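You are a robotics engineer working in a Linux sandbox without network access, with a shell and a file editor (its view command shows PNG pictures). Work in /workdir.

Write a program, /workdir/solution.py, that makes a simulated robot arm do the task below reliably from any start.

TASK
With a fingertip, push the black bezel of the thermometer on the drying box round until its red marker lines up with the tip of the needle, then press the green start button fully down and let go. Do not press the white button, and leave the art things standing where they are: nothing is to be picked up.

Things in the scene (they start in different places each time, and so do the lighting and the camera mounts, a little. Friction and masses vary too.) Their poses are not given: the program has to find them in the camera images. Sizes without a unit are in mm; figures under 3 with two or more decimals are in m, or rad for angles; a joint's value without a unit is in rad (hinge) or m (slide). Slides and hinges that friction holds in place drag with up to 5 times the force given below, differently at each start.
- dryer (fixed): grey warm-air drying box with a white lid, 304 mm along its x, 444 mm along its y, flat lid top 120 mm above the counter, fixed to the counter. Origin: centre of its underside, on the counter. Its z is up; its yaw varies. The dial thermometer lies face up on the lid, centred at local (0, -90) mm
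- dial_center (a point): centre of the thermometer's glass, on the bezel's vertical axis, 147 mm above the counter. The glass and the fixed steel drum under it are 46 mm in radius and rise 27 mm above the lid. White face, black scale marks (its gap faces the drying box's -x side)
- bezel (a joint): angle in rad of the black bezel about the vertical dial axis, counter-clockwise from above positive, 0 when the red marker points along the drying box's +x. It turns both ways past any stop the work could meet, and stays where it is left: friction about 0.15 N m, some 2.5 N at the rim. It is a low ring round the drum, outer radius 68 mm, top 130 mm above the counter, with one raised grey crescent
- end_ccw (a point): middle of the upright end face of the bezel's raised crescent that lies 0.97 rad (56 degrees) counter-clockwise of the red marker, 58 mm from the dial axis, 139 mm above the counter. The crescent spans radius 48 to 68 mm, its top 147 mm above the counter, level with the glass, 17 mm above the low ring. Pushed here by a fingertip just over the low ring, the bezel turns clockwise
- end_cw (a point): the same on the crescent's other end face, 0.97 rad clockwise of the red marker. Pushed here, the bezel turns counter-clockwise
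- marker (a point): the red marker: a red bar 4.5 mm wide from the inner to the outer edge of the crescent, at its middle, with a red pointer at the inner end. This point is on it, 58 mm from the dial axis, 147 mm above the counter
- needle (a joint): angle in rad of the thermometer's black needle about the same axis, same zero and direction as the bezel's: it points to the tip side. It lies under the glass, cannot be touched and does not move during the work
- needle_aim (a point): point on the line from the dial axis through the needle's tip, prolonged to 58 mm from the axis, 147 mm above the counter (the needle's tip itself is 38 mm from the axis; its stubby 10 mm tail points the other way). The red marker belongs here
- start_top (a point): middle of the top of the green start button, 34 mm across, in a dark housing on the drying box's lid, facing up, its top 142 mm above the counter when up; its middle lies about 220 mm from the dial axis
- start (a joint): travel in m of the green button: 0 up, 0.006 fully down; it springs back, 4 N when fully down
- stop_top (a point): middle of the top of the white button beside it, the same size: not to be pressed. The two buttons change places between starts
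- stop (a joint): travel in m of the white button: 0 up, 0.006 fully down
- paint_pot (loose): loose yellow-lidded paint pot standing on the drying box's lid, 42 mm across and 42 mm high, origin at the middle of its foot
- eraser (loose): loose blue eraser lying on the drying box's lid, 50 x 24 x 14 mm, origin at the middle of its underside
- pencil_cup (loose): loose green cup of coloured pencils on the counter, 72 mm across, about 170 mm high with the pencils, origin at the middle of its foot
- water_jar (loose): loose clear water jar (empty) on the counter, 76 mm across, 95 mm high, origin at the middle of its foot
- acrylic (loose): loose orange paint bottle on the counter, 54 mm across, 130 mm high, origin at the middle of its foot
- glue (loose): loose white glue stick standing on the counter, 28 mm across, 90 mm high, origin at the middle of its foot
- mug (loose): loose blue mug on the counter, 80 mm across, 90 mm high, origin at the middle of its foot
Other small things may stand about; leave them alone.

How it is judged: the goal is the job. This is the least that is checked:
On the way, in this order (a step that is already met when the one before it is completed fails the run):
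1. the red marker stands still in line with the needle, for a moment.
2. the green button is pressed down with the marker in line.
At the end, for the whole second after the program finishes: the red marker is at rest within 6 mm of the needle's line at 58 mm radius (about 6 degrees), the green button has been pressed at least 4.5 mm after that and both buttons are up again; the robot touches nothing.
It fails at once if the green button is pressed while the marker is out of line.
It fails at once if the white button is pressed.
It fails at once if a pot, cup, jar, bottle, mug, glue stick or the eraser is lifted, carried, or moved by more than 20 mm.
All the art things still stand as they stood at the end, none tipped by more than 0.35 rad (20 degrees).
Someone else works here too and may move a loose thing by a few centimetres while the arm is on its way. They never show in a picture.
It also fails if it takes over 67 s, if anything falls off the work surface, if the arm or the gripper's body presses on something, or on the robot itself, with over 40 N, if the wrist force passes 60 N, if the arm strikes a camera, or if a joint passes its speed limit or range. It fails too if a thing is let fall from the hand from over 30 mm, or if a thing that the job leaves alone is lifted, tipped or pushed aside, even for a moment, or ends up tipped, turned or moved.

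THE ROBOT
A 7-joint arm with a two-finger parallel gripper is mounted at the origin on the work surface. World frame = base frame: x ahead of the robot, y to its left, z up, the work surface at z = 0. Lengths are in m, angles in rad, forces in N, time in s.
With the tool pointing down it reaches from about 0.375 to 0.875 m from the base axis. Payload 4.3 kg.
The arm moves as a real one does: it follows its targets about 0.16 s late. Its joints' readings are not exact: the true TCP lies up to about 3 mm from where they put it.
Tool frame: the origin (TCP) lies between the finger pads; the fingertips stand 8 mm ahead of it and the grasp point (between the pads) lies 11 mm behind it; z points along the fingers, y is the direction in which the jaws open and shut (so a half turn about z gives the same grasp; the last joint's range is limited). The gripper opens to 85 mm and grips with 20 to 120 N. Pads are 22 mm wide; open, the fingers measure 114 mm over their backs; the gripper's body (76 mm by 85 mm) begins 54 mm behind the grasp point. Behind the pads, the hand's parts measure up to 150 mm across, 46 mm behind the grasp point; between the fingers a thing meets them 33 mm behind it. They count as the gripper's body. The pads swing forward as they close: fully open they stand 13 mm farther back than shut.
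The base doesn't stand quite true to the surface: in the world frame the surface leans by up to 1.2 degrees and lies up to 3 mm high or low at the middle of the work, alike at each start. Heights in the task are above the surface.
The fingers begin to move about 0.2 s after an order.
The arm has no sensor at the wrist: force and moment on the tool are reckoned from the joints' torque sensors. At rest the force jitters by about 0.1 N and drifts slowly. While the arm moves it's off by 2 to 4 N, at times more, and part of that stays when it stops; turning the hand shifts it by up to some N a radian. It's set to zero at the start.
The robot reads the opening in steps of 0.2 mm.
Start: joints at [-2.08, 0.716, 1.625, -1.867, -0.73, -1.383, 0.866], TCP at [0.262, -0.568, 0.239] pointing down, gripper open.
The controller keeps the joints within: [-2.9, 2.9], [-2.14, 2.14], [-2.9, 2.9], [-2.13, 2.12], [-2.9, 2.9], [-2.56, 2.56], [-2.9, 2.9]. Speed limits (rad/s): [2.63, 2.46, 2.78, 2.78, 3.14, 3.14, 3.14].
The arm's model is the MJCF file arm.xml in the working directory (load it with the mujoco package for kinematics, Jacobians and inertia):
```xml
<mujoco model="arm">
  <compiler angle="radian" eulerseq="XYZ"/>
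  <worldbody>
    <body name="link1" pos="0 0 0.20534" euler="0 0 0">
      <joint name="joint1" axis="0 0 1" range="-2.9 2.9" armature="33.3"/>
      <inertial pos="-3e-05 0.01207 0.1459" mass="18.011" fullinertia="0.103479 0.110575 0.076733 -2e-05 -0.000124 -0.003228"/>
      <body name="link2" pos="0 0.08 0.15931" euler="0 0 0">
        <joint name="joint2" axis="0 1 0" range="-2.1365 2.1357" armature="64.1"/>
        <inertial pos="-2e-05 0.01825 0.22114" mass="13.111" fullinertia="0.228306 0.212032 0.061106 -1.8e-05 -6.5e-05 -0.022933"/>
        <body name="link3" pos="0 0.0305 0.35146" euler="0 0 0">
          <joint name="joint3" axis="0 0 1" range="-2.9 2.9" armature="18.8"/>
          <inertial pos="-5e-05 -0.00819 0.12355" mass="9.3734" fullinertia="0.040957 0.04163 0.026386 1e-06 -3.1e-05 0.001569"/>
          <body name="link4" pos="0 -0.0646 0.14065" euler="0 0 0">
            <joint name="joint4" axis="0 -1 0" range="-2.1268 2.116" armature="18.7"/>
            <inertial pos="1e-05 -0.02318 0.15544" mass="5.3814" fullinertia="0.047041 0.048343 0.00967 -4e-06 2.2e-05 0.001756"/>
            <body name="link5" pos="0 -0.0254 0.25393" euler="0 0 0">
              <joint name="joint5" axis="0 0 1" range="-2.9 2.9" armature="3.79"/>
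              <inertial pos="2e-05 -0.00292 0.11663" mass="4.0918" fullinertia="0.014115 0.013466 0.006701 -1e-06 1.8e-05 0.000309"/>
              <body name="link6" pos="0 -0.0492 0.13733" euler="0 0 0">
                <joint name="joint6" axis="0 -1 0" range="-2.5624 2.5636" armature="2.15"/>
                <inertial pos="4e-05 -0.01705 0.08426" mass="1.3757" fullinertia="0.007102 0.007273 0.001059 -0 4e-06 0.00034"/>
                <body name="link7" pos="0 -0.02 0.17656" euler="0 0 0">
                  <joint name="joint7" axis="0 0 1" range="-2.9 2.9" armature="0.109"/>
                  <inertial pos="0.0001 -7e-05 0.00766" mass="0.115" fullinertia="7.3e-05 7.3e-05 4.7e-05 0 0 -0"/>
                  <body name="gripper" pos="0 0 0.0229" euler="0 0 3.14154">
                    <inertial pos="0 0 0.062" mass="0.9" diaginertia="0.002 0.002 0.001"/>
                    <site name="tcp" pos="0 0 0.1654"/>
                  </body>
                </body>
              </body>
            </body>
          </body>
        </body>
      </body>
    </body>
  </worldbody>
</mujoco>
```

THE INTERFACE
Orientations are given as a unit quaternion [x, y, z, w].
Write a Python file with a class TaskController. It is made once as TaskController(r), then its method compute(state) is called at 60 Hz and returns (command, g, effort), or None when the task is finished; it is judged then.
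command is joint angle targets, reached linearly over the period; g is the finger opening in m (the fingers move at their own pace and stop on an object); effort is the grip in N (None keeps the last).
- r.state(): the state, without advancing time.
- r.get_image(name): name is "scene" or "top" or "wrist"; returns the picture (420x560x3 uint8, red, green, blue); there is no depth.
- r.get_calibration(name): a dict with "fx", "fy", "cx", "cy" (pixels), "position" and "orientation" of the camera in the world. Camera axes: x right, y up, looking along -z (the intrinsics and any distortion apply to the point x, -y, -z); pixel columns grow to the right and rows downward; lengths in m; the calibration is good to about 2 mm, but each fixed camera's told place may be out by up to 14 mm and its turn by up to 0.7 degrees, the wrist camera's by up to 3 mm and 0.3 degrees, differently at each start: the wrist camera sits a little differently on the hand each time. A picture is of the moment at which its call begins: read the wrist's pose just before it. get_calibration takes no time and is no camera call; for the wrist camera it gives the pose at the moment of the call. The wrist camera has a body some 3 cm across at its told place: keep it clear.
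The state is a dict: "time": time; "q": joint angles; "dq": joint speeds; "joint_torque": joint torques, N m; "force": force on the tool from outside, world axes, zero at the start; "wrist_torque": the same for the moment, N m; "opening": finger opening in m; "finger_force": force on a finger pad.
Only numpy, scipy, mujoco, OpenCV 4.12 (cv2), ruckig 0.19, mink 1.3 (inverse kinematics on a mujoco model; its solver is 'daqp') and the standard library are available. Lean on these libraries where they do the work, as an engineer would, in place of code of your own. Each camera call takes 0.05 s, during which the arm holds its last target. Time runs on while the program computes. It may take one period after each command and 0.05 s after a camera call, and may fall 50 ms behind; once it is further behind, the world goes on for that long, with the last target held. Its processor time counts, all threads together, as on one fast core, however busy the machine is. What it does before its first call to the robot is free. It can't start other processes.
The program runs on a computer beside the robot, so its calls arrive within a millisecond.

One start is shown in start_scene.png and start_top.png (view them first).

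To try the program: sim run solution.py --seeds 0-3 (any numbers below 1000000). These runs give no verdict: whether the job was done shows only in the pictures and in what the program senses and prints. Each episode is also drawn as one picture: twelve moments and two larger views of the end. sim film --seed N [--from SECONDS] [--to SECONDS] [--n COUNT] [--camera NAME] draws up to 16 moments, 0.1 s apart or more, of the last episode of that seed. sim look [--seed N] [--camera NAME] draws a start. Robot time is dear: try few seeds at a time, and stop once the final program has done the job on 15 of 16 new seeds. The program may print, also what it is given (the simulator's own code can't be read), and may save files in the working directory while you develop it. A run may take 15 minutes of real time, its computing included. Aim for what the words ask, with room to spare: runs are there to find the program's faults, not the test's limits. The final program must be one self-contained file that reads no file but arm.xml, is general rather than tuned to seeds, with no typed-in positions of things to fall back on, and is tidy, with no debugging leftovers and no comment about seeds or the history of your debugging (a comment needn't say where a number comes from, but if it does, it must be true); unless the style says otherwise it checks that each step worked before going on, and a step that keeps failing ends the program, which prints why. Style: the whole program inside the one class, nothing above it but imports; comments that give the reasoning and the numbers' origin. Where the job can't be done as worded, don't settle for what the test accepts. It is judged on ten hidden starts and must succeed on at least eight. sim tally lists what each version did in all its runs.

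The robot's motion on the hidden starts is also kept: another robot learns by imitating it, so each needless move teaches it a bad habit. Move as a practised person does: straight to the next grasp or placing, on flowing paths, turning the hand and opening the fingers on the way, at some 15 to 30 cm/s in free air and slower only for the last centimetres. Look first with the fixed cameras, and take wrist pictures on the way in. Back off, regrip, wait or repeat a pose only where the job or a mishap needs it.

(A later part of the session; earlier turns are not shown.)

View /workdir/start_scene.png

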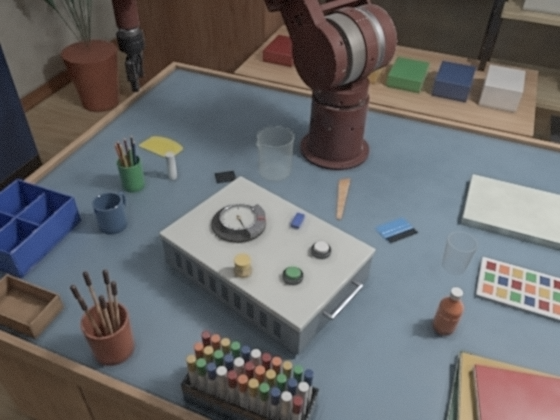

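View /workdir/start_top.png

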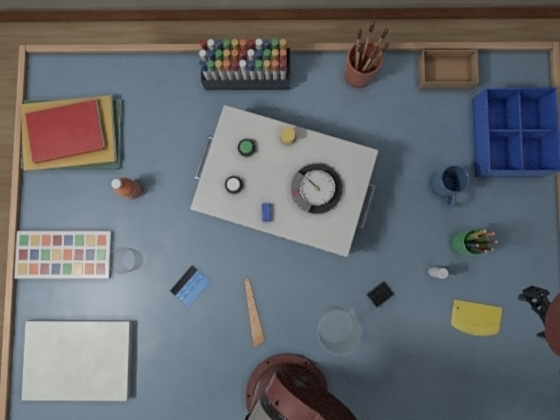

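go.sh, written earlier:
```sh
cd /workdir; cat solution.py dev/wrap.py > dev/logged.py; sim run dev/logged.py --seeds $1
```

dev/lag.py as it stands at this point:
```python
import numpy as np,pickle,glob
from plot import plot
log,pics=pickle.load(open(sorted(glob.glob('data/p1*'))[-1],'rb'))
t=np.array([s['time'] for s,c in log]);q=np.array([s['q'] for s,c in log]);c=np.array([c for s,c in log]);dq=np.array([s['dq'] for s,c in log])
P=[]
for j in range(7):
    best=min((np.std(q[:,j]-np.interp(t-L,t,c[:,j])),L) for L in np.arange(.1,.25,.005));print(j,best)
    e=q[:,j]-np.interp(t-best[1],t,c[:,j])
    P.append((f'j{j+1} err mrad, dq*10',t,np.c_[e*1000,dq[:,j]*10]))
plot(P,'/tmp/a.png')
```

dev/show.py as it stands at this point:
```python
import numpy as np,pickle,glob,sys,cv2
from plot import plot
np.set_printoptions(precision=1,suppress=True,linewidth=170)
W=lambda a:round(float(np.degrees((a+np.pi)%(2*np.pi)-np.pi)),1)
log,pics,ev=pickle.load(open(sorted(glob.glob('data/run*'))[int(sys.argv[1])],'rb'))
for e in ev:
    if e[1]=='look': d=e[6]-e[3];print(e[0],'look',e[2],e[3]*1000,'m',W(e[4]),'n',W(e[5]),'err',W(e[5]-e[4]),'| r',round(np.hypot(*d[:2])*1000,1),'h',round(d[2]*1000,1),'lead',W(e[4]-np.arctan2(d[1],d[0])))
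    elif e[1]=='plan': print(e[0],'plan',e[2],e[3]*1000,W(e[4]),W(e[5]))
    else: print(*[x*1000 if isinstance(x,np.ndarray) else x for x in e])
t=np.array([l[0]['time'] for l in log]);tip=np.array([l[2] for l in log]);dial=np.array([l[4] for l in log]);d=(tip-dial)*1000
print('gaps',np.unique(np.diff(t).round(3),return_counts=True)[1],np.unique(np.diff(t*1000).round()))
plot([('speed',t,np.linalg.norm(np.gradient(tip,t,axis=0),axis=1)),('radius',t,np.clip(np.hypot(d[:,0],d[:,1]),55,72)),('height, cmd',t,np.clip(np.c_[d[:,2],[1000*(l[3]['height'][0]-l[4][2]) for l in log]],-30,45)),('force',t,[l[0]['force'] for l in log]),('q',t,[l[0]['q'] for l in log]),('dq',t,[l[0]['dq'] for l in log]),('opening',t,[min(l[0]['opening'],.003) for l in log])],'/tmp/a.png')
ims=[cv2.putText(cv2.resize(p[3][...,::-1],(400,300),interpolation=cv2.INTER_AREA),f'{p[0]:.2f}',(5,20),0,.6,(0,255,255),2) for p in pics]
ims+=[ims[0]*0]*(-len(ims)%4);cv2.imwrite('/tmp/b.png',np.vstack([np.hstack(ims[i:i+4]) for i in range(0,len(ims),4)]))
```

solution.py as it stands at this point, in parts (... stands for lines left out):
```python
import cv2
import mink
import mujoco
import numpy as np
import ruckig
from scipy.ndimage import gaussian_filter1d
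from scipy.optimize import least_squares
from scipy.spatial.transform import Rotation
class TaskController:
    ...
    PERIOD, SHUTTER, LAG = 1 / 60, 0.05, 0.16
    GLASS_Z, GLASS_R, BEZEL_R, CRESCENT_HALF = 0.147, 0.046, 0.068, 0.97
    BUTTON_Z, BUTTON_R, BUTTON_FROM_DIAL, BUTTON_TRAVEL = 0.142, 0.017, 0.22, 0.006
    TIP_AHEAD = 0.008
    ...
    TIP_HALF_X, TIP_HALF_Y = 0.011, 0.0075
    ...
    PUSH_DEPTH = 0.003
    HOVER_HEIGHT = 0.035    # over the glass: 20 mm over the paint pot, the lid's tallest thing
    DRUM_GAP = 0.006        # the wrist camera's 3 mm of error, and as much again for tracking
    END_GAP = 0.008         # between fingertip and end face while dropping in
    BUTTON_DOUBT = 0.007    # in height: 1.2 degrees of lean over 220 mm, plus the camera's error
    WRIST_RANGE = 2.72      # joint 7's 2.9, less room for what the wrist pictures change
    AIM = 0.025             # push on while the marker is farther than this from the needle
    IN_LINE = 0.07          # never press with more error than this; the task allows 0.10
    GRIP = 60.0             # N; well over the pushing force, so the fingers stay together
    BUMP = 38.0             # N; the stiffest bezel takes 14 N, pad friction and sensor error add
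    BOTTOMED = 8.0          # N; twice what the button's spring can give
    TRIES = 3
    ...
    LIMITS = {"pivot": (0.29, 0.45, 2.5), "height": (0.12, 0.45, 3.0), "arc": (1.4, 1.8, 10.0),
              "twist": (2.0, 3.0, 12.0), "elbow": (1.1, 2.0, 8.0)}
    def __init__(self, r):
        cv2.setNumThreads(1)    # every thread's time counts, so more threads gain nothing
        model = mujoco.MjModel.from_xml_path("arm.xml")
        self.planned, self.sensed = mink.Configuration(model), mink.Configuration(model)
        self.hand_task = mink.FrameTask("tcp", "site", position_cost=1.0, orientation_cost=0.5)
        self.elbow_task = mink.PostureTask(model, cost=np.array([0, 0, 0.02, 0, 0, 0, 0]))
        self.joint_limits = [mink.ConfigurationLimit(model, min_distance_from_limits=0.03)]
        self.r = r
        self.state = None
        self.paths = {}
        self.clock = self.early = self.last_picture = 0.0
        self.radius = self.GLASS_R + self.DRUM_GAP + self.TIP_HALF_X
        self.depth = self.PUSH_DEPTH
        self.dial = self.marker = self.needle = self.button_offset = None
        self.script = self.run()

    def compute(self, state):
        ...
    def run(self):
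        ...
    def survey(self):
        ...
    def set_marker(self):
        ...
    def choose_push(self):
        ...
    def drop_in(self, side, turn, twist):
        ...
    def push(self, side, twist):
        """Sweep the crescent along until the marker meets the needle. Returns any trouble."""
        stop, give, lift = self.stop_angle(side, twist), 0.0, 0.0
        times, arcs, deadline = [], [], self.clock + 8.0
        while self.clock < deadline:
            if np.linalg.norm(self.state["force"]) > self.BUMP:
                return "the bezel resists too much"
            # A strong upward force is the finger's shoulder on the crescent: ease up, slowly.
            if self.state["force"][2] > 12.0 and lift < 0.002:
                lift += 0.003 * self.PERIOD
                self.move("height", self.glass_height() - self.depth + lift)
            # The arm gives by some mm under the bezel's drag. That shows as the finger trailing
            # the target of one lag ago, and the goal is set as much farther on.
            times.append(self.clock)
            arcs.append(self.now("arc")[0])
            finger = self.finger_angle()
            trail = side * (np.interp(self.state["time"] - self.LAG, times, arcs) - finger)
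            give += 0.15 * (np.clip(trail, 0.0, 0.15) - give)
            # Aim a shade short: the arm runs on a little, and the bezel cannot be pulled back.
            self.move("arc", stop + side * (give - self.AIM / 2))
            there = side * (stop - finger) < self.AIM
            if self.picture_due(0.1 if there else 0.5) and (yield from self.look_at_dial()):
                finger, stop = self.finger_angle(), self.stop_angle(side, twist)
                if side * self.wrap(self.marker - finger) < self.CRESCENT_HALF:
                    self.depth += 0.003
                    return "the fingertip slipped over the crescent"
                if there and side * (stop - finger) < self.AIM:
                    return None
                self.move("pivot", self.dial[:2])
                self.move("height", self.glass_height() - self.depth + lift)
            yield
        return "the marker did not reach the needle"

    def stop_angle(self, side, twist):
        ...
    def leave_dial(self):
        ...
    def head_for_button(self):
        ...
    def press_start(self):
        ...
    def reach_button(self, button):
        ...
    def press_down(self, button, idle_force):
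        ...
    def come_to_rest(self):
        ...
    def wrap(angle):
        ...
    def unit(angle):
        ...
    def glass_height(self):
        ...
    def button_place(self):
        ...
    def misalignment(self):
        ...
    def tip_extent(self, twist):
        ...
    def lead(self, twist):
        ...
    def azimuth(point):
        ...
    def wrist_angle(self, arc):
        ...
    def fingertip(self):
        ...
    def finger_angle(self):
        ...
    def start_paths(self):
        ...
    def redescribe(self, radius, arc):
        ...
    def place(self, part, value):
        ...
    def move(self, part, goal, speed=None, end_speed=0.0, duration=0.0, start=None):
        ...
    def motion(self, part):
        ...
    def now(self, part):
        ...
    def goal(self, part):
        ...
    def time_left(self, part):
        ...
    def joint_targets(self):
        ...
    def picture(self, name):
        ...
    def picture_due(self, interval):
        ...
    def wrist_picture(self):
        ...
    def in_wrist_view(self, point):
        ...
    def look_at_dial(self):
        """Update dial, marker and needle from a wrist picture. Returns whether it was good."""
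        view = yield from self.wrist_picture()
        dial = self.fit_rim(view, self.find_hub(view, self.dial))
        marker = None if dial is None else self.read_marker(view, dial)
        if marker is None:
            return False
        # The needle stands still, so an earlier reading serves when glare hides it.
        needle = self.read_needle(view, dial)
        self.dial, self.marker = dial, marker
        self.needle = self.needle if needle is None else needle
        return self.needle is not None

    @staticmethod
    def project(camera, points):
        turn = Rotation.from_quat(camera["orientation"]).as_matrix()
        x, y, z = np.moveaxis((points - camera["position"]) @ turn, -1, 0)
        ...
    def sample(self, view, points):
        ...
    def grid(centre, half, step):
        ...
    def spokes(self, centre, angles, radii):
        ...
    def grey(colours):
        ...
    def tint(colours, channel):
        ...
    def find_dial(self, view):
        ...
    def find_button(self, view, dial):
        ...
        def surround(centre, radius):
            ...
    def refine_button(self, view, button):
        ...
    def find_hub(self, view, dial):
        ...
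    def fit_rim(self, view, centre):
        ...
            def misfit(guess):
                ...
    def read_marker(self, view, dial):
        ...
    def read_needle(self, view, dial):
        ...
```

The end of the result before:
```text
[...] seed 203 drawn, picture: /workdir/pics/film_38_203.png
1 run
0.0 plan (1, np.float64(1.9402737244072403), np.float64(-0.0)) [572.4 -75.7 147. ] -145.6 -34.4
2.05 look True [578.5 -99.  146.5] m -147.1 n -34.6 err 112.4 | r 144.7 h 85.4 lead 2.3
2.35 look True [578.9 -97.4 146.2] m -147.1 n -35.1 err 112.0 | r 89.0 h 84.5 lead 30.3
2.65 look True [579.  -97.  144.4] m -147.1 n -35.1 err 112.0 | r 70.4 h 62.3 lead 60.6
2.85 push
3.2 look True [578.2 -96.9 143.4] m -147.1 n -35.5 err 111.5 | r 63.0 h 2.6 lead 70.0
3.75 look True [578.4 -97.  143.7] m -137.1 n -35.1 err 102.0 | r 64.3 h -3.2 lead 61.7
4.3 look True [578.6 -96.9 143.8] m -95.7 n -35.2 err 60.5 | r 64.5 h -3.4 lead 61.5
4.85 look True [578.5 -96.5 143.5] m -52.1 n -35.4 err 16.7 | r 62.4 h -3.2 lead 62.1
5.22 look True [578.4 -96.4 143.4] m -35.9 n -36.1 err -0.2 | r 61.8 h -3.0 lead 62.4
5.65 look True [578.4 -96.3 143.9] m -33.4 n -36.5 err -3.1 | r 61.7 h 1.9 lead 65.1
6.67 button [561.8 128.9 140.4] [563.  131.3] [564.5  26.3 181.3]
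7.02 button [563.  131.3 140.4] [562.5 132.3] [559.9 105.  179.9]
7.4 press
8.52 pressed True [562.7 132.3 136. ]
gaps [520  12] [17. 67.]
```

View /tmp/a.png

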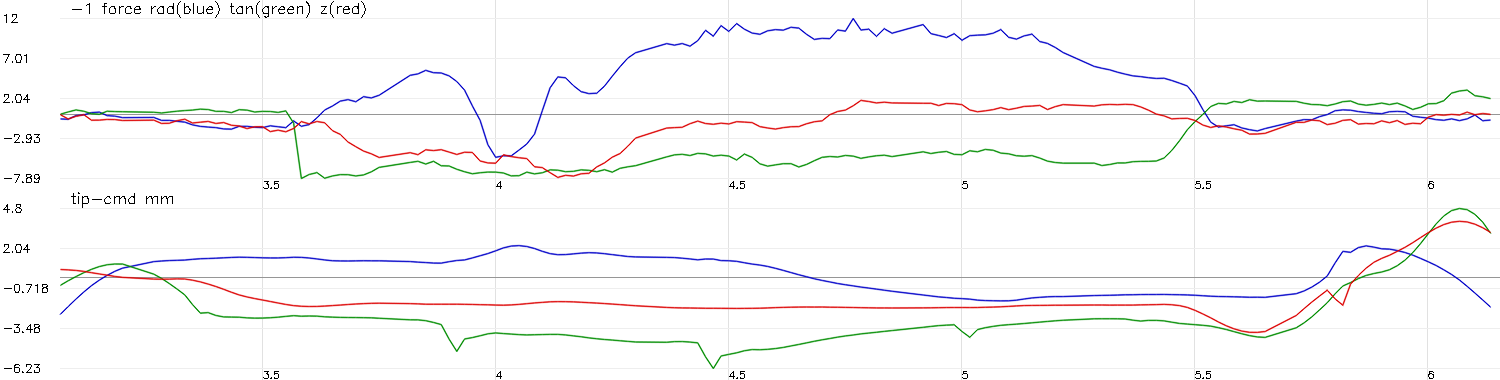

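```bash
cd /workdir; cat > dev/brake.py <<'E'
import numpy as np,pickle,glob,sys
log,pics,ev=pickle.load(open(sorted(glob.glob('data/run*'))[int(sys.argv[1])],'rb'))
L=[e for e in ev if e[1]=='look'];t1=L[-1][0];D=L[-1][3];W=lambda a:np.degrees((a+np.pi)%(2*np.pi)-np.pi)
for st,c,tip,p,d in [l for l in log if t1-1.4<l[0]['time']<t1][::3]: print(f"{st['time']:.2f} cmd {W(p['arc'][0]):.1f} finger {W(np.arctan2(*(tip-D)[1::-1])):.1f}")
E
python dev/brake.py -1
```

```text
4.27 cmd -141.7 finger -159.2
4.37 cmd -133.7 finger -151.3
4.42 cmd -129.6 finger -147.3
4.47 cmd -125.7 finger -143.5
4.52 cmd -121.8 finger -139.7
4.57 cmd -118.1 finger -135.8
4.62 cmd -114.7 finger -131.6
4.67 cmd -111.5 finger -127.4
4.72 cmd -108.5 finger -123.4
4.77 cmd -105.8 finger -119.6
4.82 cmd -103.4 finger -116.1
4.92 cmd -99.3 finger -109.9
4.97 cmd -97.7 finger -107.3
5.02 cmd -96.3 finger -105.0
5.07 cmd -95.1 finger -102.9
5.12 cmd -94.3 finger -101.2
5.17 cmd -93.6 finger -99.6
5.22 cmd -93.2 finger -98.2
5.32 cmd -93.3 finger -96.3
5.37 cmd -93.7 finger -95.8
5.42 cmd -94.2 finger -95.7
5.47 cmd -94.8 finger -95.9
5.52 cmd -95.4 finger -96.3
5.57 cmd -96.0 finger -97.0
5.62 cmd -96.4 finger -97.9
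```

```bash
cd /workdir; python - <<'E'
s=open('solution.py').read()
def rep(a,b,n=1):
    global s
    assert s.count(a)==n,(a,s.count(a))
    s=s.replace(a,b)
rep('''            # Aim a shade short: the arm runs on a little, and the bezel cannot be pulled back.
            self.move("arc", stop + side * (give - self.AIM / 2))
''','''            # The bezel cannot be pulled back, so aim a shade short, and 5 degrees more at full
            # speed: that leaves room to brake if a picture brings the goal nearer.
            reserve = self.AIM / 4 + 0.06 * abs(self.motion("arc")[1][0])
            self.move("arc", stop + side * (give - reserve))
''')
rep('''        # The needle stands still, so an earlier reading serves when glare hides it.
        needle = self.read_needle(view, dial)
        self.dial, self.marker = dial, marker
        self.needle = self.needle if needle is None else needle
''','''        self.dial, self.marker = dial, marker
        # The needle stands still, so all its readings count: glare may hide it in one picture
        # and its shadow shift it by a degree in another.
        needle = self.read_needle(view, dial)
        if needle is not None:
            self.needle_readings.append(needle)
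            self.needle = np.median(np.unwrap(self.needle_readings))
''')
rep('''        self.script = self.run()''','''        self.needle_readings = []
        self.script = self.run()''')
open('solution.py','w').write(s)
E
for i in 203 8; do bash dev/go.sh $i | grep -v -e drawn -e '1 run'; python dev/show.py -1 | grep look | tail -4; python dev/brake.py -1 | tail -14; done; python dev/summ.py 2
```

```text
seed 203: ran (10.93 s)
  peaks (forces smoothed over 0.04 s; joint_speed as a share of its limit): {'wrist_N': 20.77, 'joint_speed': 0.56}
  printed:
    Done: marker 0.0 degrees from the needle, green button pressed to its stop
4.3 look True [578.6 -96.9 143.8] m -95.7 n -35.1 err 60.6 | r 64.5 h -3.4 lead 61.5
4.85 look True [578.5 -96.5 143.5] m -53.2 n -35.1 err 18.0 | r 62.4 h -3.2 lead 62.1
5.37 look True [578.4 -96.4 143.4] m -35.9 n -35.2 err 0.7 | r 61.7 h -2.9 lead 62.4
5.8 look True [578.4 -96.4 143.9] m -35.2 n -35.2 err 0.0 | r 61.5 h 1.8 lead 65.0
5.07 cmd -97.4 finger -104.8
5.12 cmd -96.6 finger -103.2
5.17 cmd -96.0 finger -101.7
5.22 cmd -95.6 finger -100.5
5.27 cmd -95.3 finger -99.5
5.32 cmd -95.1 finger -98.7
5.37 cmd -95.0 finger -98.2
5.47 cmd -95.2 finger -97.7
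5.52 cmd -95.5 finger -97.6
5.57 cmd -96.0 finger -97.6
5.62 cmd -96.5 finger -97.8
5.67 cmd -97.1 finger -98.2
5.72 cmd -97.7 finger -98.9
5.77 cmd -98.1 finger -99.8
seed 8: ran (11.2 s)
  peaks (forces smoothed over 0.04 s; joint_speed as a share of its limit): {'wrist_N': 18.04, 'joint_speed': 0.54}
  printed:
    Done: marker 0.4 degrees from the needle, green button pressed to its stop
5.2 look True [591.6 -12.3 147.6] m 75.3 n 59.6 err -15.7 | r 65.6 h -5.5 lead -62.0
5.75 look True [591.6 -12.5 147.7] m 61.2 n 59.6 err -1.6 | r 64.7 h -5.7 lead -62.2
5.9 look True [591.6 -12.5 147.7] m 60.2 n 59.6 err -0.6 | r 64.6 h -5.7 lead -62.2
6.33 look True [591.6 -12.4 148. ] m 60.1 n 59.7 err -0.4 | r 64.9 h -1.1 lead -63.0
5.53 cmd 119.7 finger 126.7
5.58 cmd 119.2 finger 125.7
5.63 cmd 118.8 finger 124.8
5.68 cmd 118.5 finger 124.1
5.73 cmd 118.2 finger 123.6
5.83 cmd 118.1 finger 122.8
5.88 cmd 118.1 finger 122.5
5.98 cmd 118.1 finger 122.3
6.03 cmd 118.1 finger 122.3
6.08 cmd 118.3 finger 122.4
6.13 cmd 118.6 finger 122.4
6.18 cmd 119.2 finger 122.5
6.23 cmd 119.8 finger 122.8
6.28 cmd 120.3 finger 123.0
T 9.6 plans 1 side 1 turn 111 tw -0 toperr [-6.  20.6] looks +++++++++ err 0.0 r 61.5-65.1 hmin -3.6 z 143.9 F 13 q4 -1.99 q7 1.68 maxgap 0.067
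      btn ++ prior err [1.  3.3] bottom rel dial -7.9 [np.True_] press t 1.12 Fz 21.0
T 9.9 plans 1 side -1 turn 119 tw -0 toperr [-1.4 -5.7] looks ++++++++++ err -0.4 r 63.6-66.3 hmin -5.7 z 148.0 F 17 q4 -1.95 q7 1.32 maxgap 0.067
      btn  prior err None bottom rel dial -11.1 [np.True_] press t 1.3 Fz 19.0
```

```bash
cd /workdir; md5sum solution.py; sim run solution.py --seeds 300-303; sim run solution.py --seeds 304-307
```

```text
a6a86288609dc2a1c425bfd20e1ca2ce  solution.py
seed 300: ran (11.4 s)
  peaks (forces smoothed over 0.04 s; joint_speed as a share of its limit): {'wrist_N': 21.53, 'joint_speed': 0.56}
  printed:
    Done: marker 0.1 degrees from the needle, green button pressed to its stop
seed 301: ran (11.72 s)
  peaks (forces smoothed over 0.04 s; joint_speed as a share of its limit): {'wrist_N': 18.21, 'joint_speed': 0.63}
  printed:
    Done: marker 1.0 degrees from the needle, green button pressed to its stop
seed 302: ran (12.35 s)
  peaks (forces smoothed over 0.04 s; joint_speed as a share of its limit): {'wrist_N': 19.38, 'joint_speed': 0.54}
  printed:
    Done: marker 0.0 degrees from the needle, green button pressed to its stop
seed 303: ran (10.83 s)
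  peaks (forces smoothed over 0.04 s; joint_speed as a share of its limit): {'wrist_N': 19.02, 'joint_speed': 0.56}
  printed:
    Done: marker 1.2 degrees from the needle, green button pressed to its stop
seed 300 drawn, picture: /workdir/pics/film_44_300.png
seed 301 drawn, picture: /workdir/pics/film_44_301.png
seed 302 drawn, picture: /workdir/pics/film_44_302.png
seed 303 drawn, picture: /workdir/pics/film_44_303.png
4 run
seed 304: ran (11.33 s)
  peaks (forces smoothed over 0.04 s; joint_speed as a share of its limit): {'wrist_N': 20.23, 'joint_speed': 0.56}
  printed:
    Done: marker 0.7 degrees from the needle, green button pressed to its stop
seed 305: ran (11.18 s)
  peaks (forces smoothed over 0.04 s; joint_speed as a share of its limit): {'wrist_N': 20.26, 'joint_speed': 0.56}
  printed:
    Done: marker 0.0 degrees from the needle, green button pressed to its stop
seed 306: ran (11.62 s)
  peaks (forces smoothed over 0.04 s; joint_speed as a share of its limit): {'wrist_N': 19.33, 'joint_speed': 0.63}
  printed:
    Done: marker 1.1 degrees from the needle, green button pressed to its stop
seed 307: ran (11.7 s)
  peaks (forces smoothed over 0.04 s; joint_speed as a share of its limit): {'wrist_N': 27.97, 'joint_speed': 0.54}
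  printed:
    Done: marker 1.1 degrees from the needle, green button pressed to its stop
seed 304 drawn, picture: /workdir/pics/film_48_304.png
seed 305 drawn, picture: /workdir/pics/film_48_305.png
seed 306 drawn, picture: /workdir/pics/film_48_306.png
seed 307 drawn, picture: /workdir/pics/film_48_307.png
4 run
```

```bash
cd /workdir; sim run solution.py --seeds 308-311; sim run solution.py --seeds 312-315; python - <<'E'
import cv2,numpy as np,glob
o=[];w=[]
for s in range(300,316):
    im=cv2.imread(glob.glob(f'pics/film_*_{s}.png')[0])
    t=cv2.resize(im[675+85:675+295,600+180:600+430],None,fx=1.9,fy=1.9,interpolation=cv2.INTER_CUBIC);cv2.putText(t,str(s),(5,22),0,.7,(0,255,255),2);o.append(t)
    w.append(np.hstack([im[0:225,0:300],im[450:675,900:1200],cv2.resize(im[675:,:600],(300,225),interpolation=cv2.INTER_AREA)]))
cv2.imwrite('/tmp/a.png',np.vstack([np.hstack(o[i:i+4]) for i in range(0,16,4)]))
cv2.imwrite('/tmp/b.png',np.vstack([np.hstack(w[i:i+2]) for i in range(0,16,2)]))
E
```

View /tmp/a.png

View /tmp/b.png

```text
seed 308: ran (11.58 s)
  peaks (forces smoothed over 0.04 s; joint_speed as a share of its limit): {'wrist_N': 21.22, 'joint_speed': 0.55}
  printed:
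    Done: marker 0.2 degrees from the needle, green button pressed to its stop
seed 309: ran (11.08 s)
  peaks (forces smoothed over 0.04 s; joint_speed as a share of its limit): {'wrist_N': 23.93, 'joint_speed': 0.54}
  printed:
    Done: marker 1.0 degrees from the needle, green button pressed to its stop
seed 310: ran (12.52 s)
  peaks (forces smoothed over 0.04 s; joint_speed as a share of its limit): {'wrist_N': 19.84, 'joint_speed': 0.55}
  printed:
    Done: marker 0.6 degrees from the needle, green button pressed to its stop
seed 311: ran (10.77 s)
  peaks (forces smoothed over 0.04 s; joint_speed as a share of its limit): {'wrist_N': 21.74, 'joint_speed': 0.56}
  printed:
    Done: marker 0.2 degrees from the needle, green button pressed to its stop
seed 308 drawn, picture: /workdir/pics/film_52_308.png
seed 309 drawn, picture: /workdir/pics/film_52_309.png
seed 310 drawn, picture: /workdir/pics/film_52_310.png
seed 311 drawn, picture: /workdir/pics/film_52_311.png
4 run
seed 312: ran (11.62 s)
  peaks (forces smoothed over 0.04 s; joint_speed as a share of its limit): {'wrist_N': 20.05, 'joint_speed': 0.56}
  printed:
    Done: marker 0.1 degrees from the needle, green button pressed to its stop
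seed 313: ran (11.77 s)
  peaks (forces smoothed over 0.04 s; joint_speed as a share of its limit): {'wrist_N': 20.38, 'joint_speed': 0.54}
  printed:
    Done: marker 0.6 degrees from the needle, green button pressed to its stop
seed 314: ran (12.52 s)
  peaks (forces smoothed over 0.04 s; joint_speed as a share of its limit): {'wrist_N': 21.11, 'joint_speed': 0.54}
  printed:
    Done: marker 0.5 degrees from the needle, green button pressed to its stop
seed 315: ran (12.0 s)
  peaks (forces smoothed over 0.04 s; joint_speed as a share of its limit): {'wrist_N': 17.6, 'joint_speed': 0.56}
  printed:
    Done: marker 0.3 degrees from the needle, green button pressed to its stop
seed 312 drawn, picture: /workdir/pics/film_56_312.png
seed 313 drawn, picture: /workdir/pics/film_56_313.png
seed 314 drawn, picture: /workdir/pics/film_56_314.png
seed 315 drawn, picture: /workdir/pics/film_56_315.png
4 run
```

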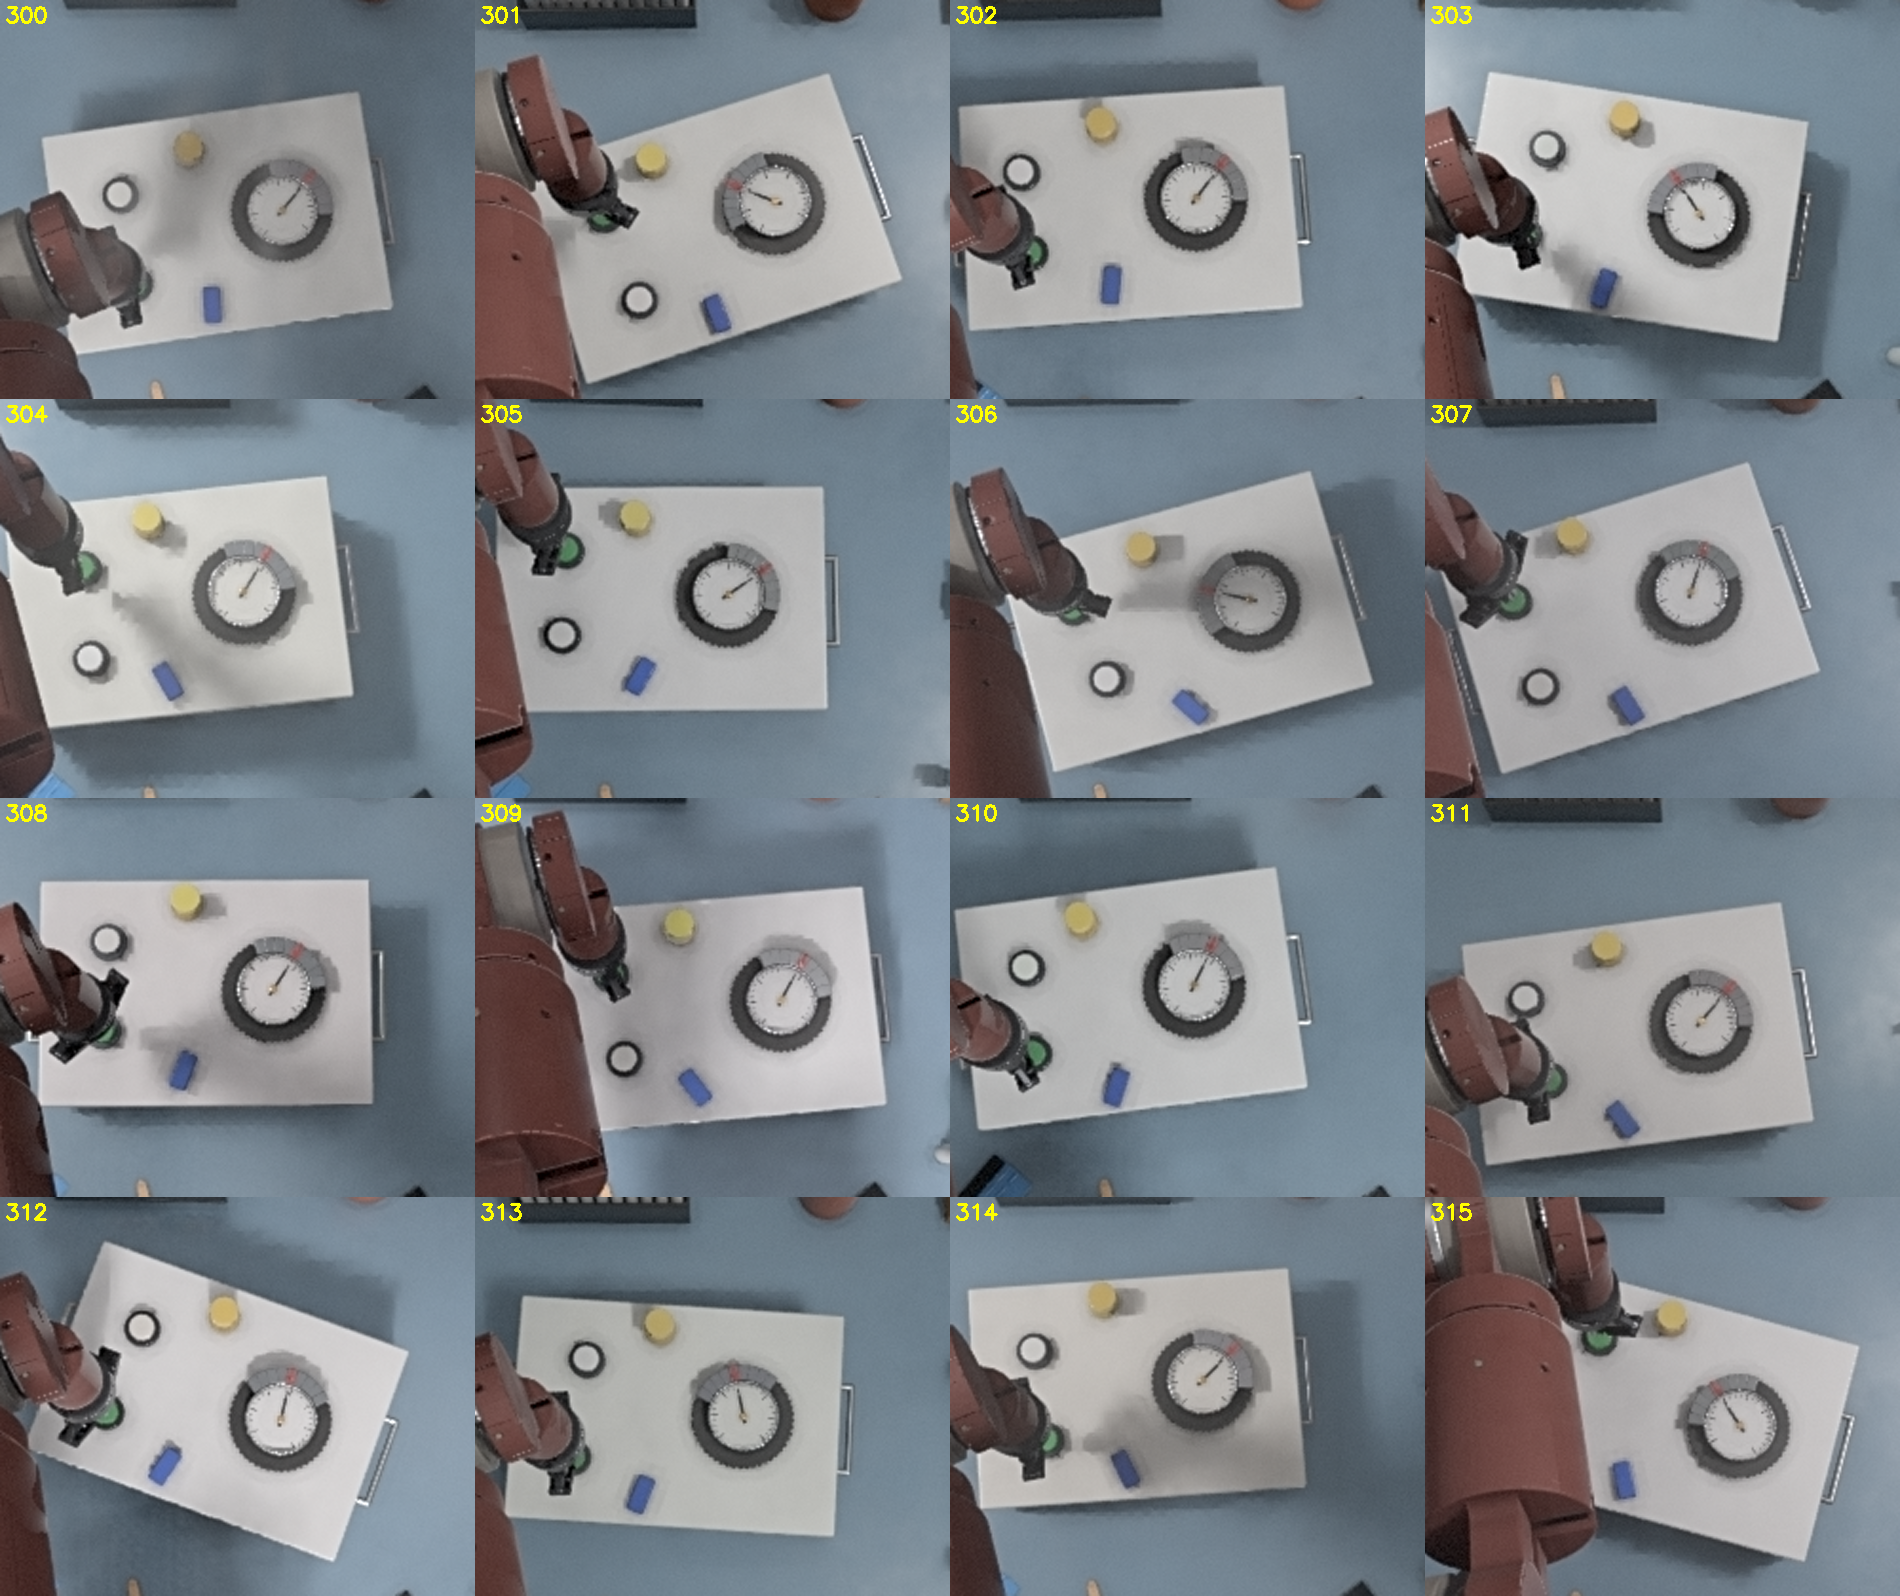

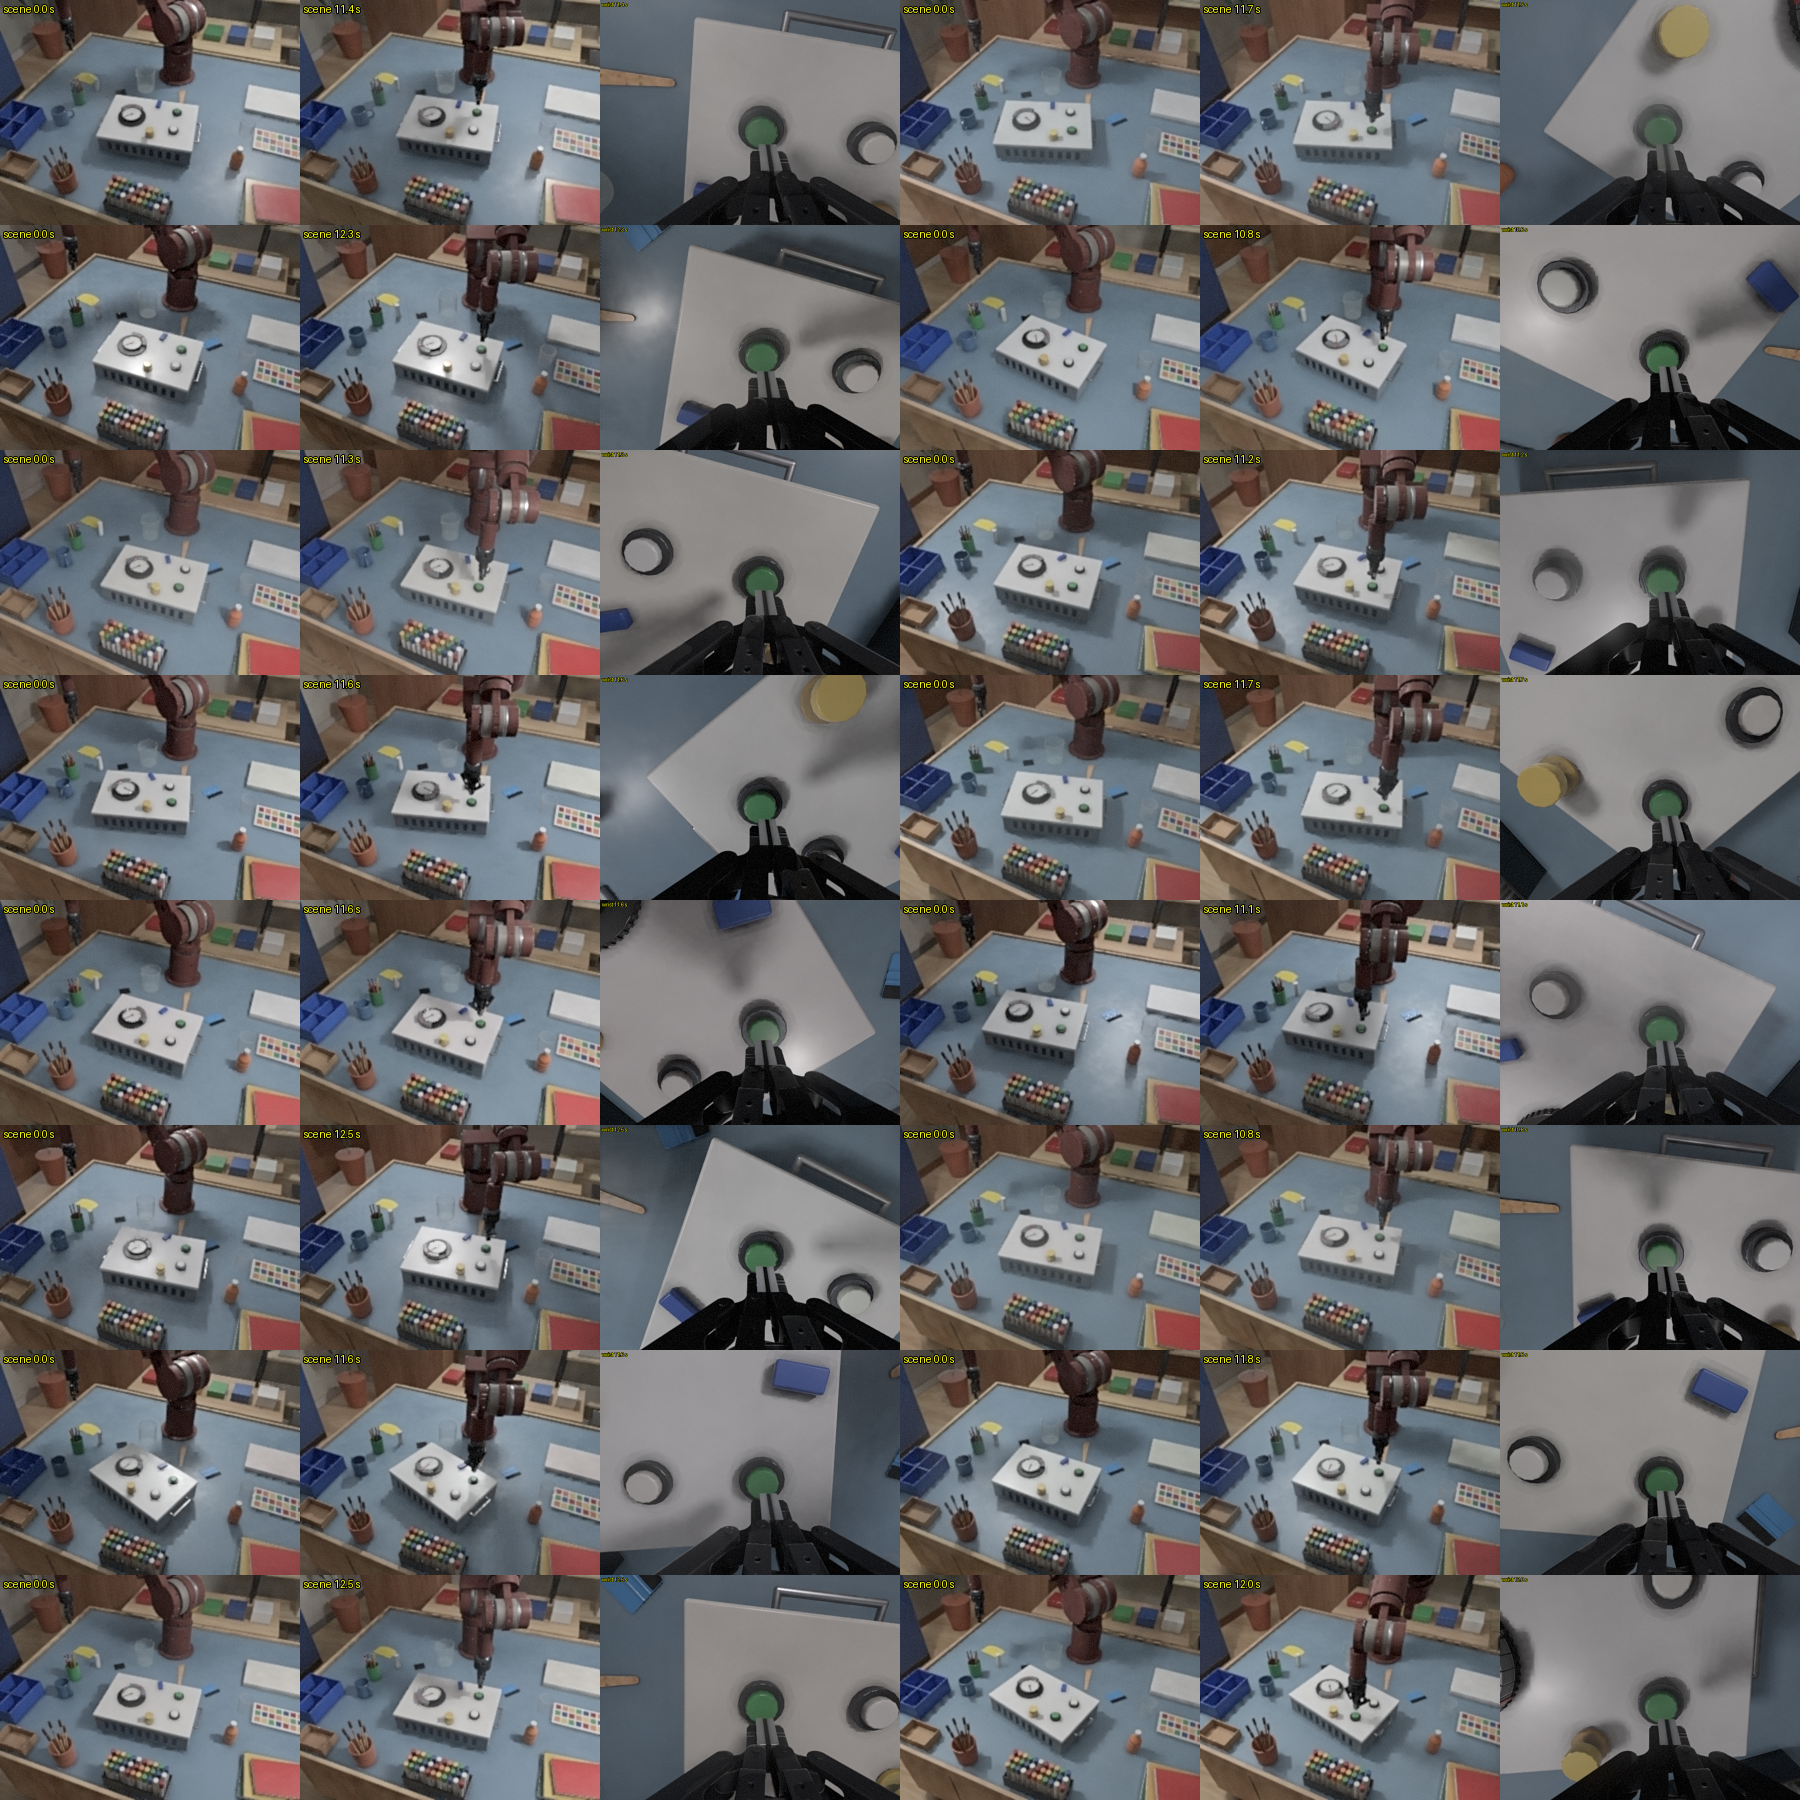

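```bash
cd /workdir; md5sum solution.py; sim tally | tail -30; grep -n -i -E "seed|debug|pickle|open\(" solution.py; rm -rf __pycache__
```

```text
a6a86288609dc2a1c425bfd20e1ca2ce  solution.py
versions 1-4: 16 runs
version 5, dev/logged.py: 1 runs, on seeds 1; peak wrist force 24 N, highest fall 0 mm, largest shift of a thing to be left alone 0 mm
version 6, dev/logged.py: 1 runs, on seeds 1; peak wrist force 20 N, highest fall 0 mm, largest shift of a thing to be left alone 0 mm
version 7, dev/logged.py: 4 runs, on seeds 5-8; peak wrist force 41 N, highest fall 0 mm, largest shift of a thing to be left alone 0 mm
version 8, dev/logged.py: 4 runs, on seeds 5-8; peak wrist force 25 N, highest fall 0 mm, largest shift of a thing to be left alone 0 mm
version 9, dev/logged.py: 4 runs, on seeds 108,129,156,158; peak wrist force 32 N, highest fall 0 mm, largest shift of a thing to be left alone 0 mm
version 10, dev/faulty.py: 1 runs, on seeds 3; peak wrist force 19 N, highest fall 0 mm, largest shift of a thing to be left alone 0 mm
version 11, dev/faulty.py: 1 runs, on seeds 5; peak wrist force 21 N, highest fall 0 mm, largest shift of a thing to be left alone 0 mm
version 12, dev/faulty.py: 1 runs, on seeds 4; peak wrist force 23 N, highest fall 0 mm, largest shift of a thing to be left alone 0 mm
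version 13, solution.py: 4 runs, on seeds 200-203; peak wrist force 23 N, highest fall 0 mm, largest shift of a thing to be left alone 0 mm
version 14, dev/logged.py: 1 runs, on seeds 203; peak wrist force 21 N, highest fall 0 mm, largest shift of a thing to be left alone 0 mm
version 15, dev/logged.py: 2 runs, on seeds 8,203; peak wrist force 21 N, highest fall 0 mm, largest shift of a thing to be left alone 0 mm
version 16, solution.py as it stands: 16 runs, on seeds 300-315; peak wrist force 28 N, highest fall 0 mm, largest shift of a thing to be left alone 0 mm
```

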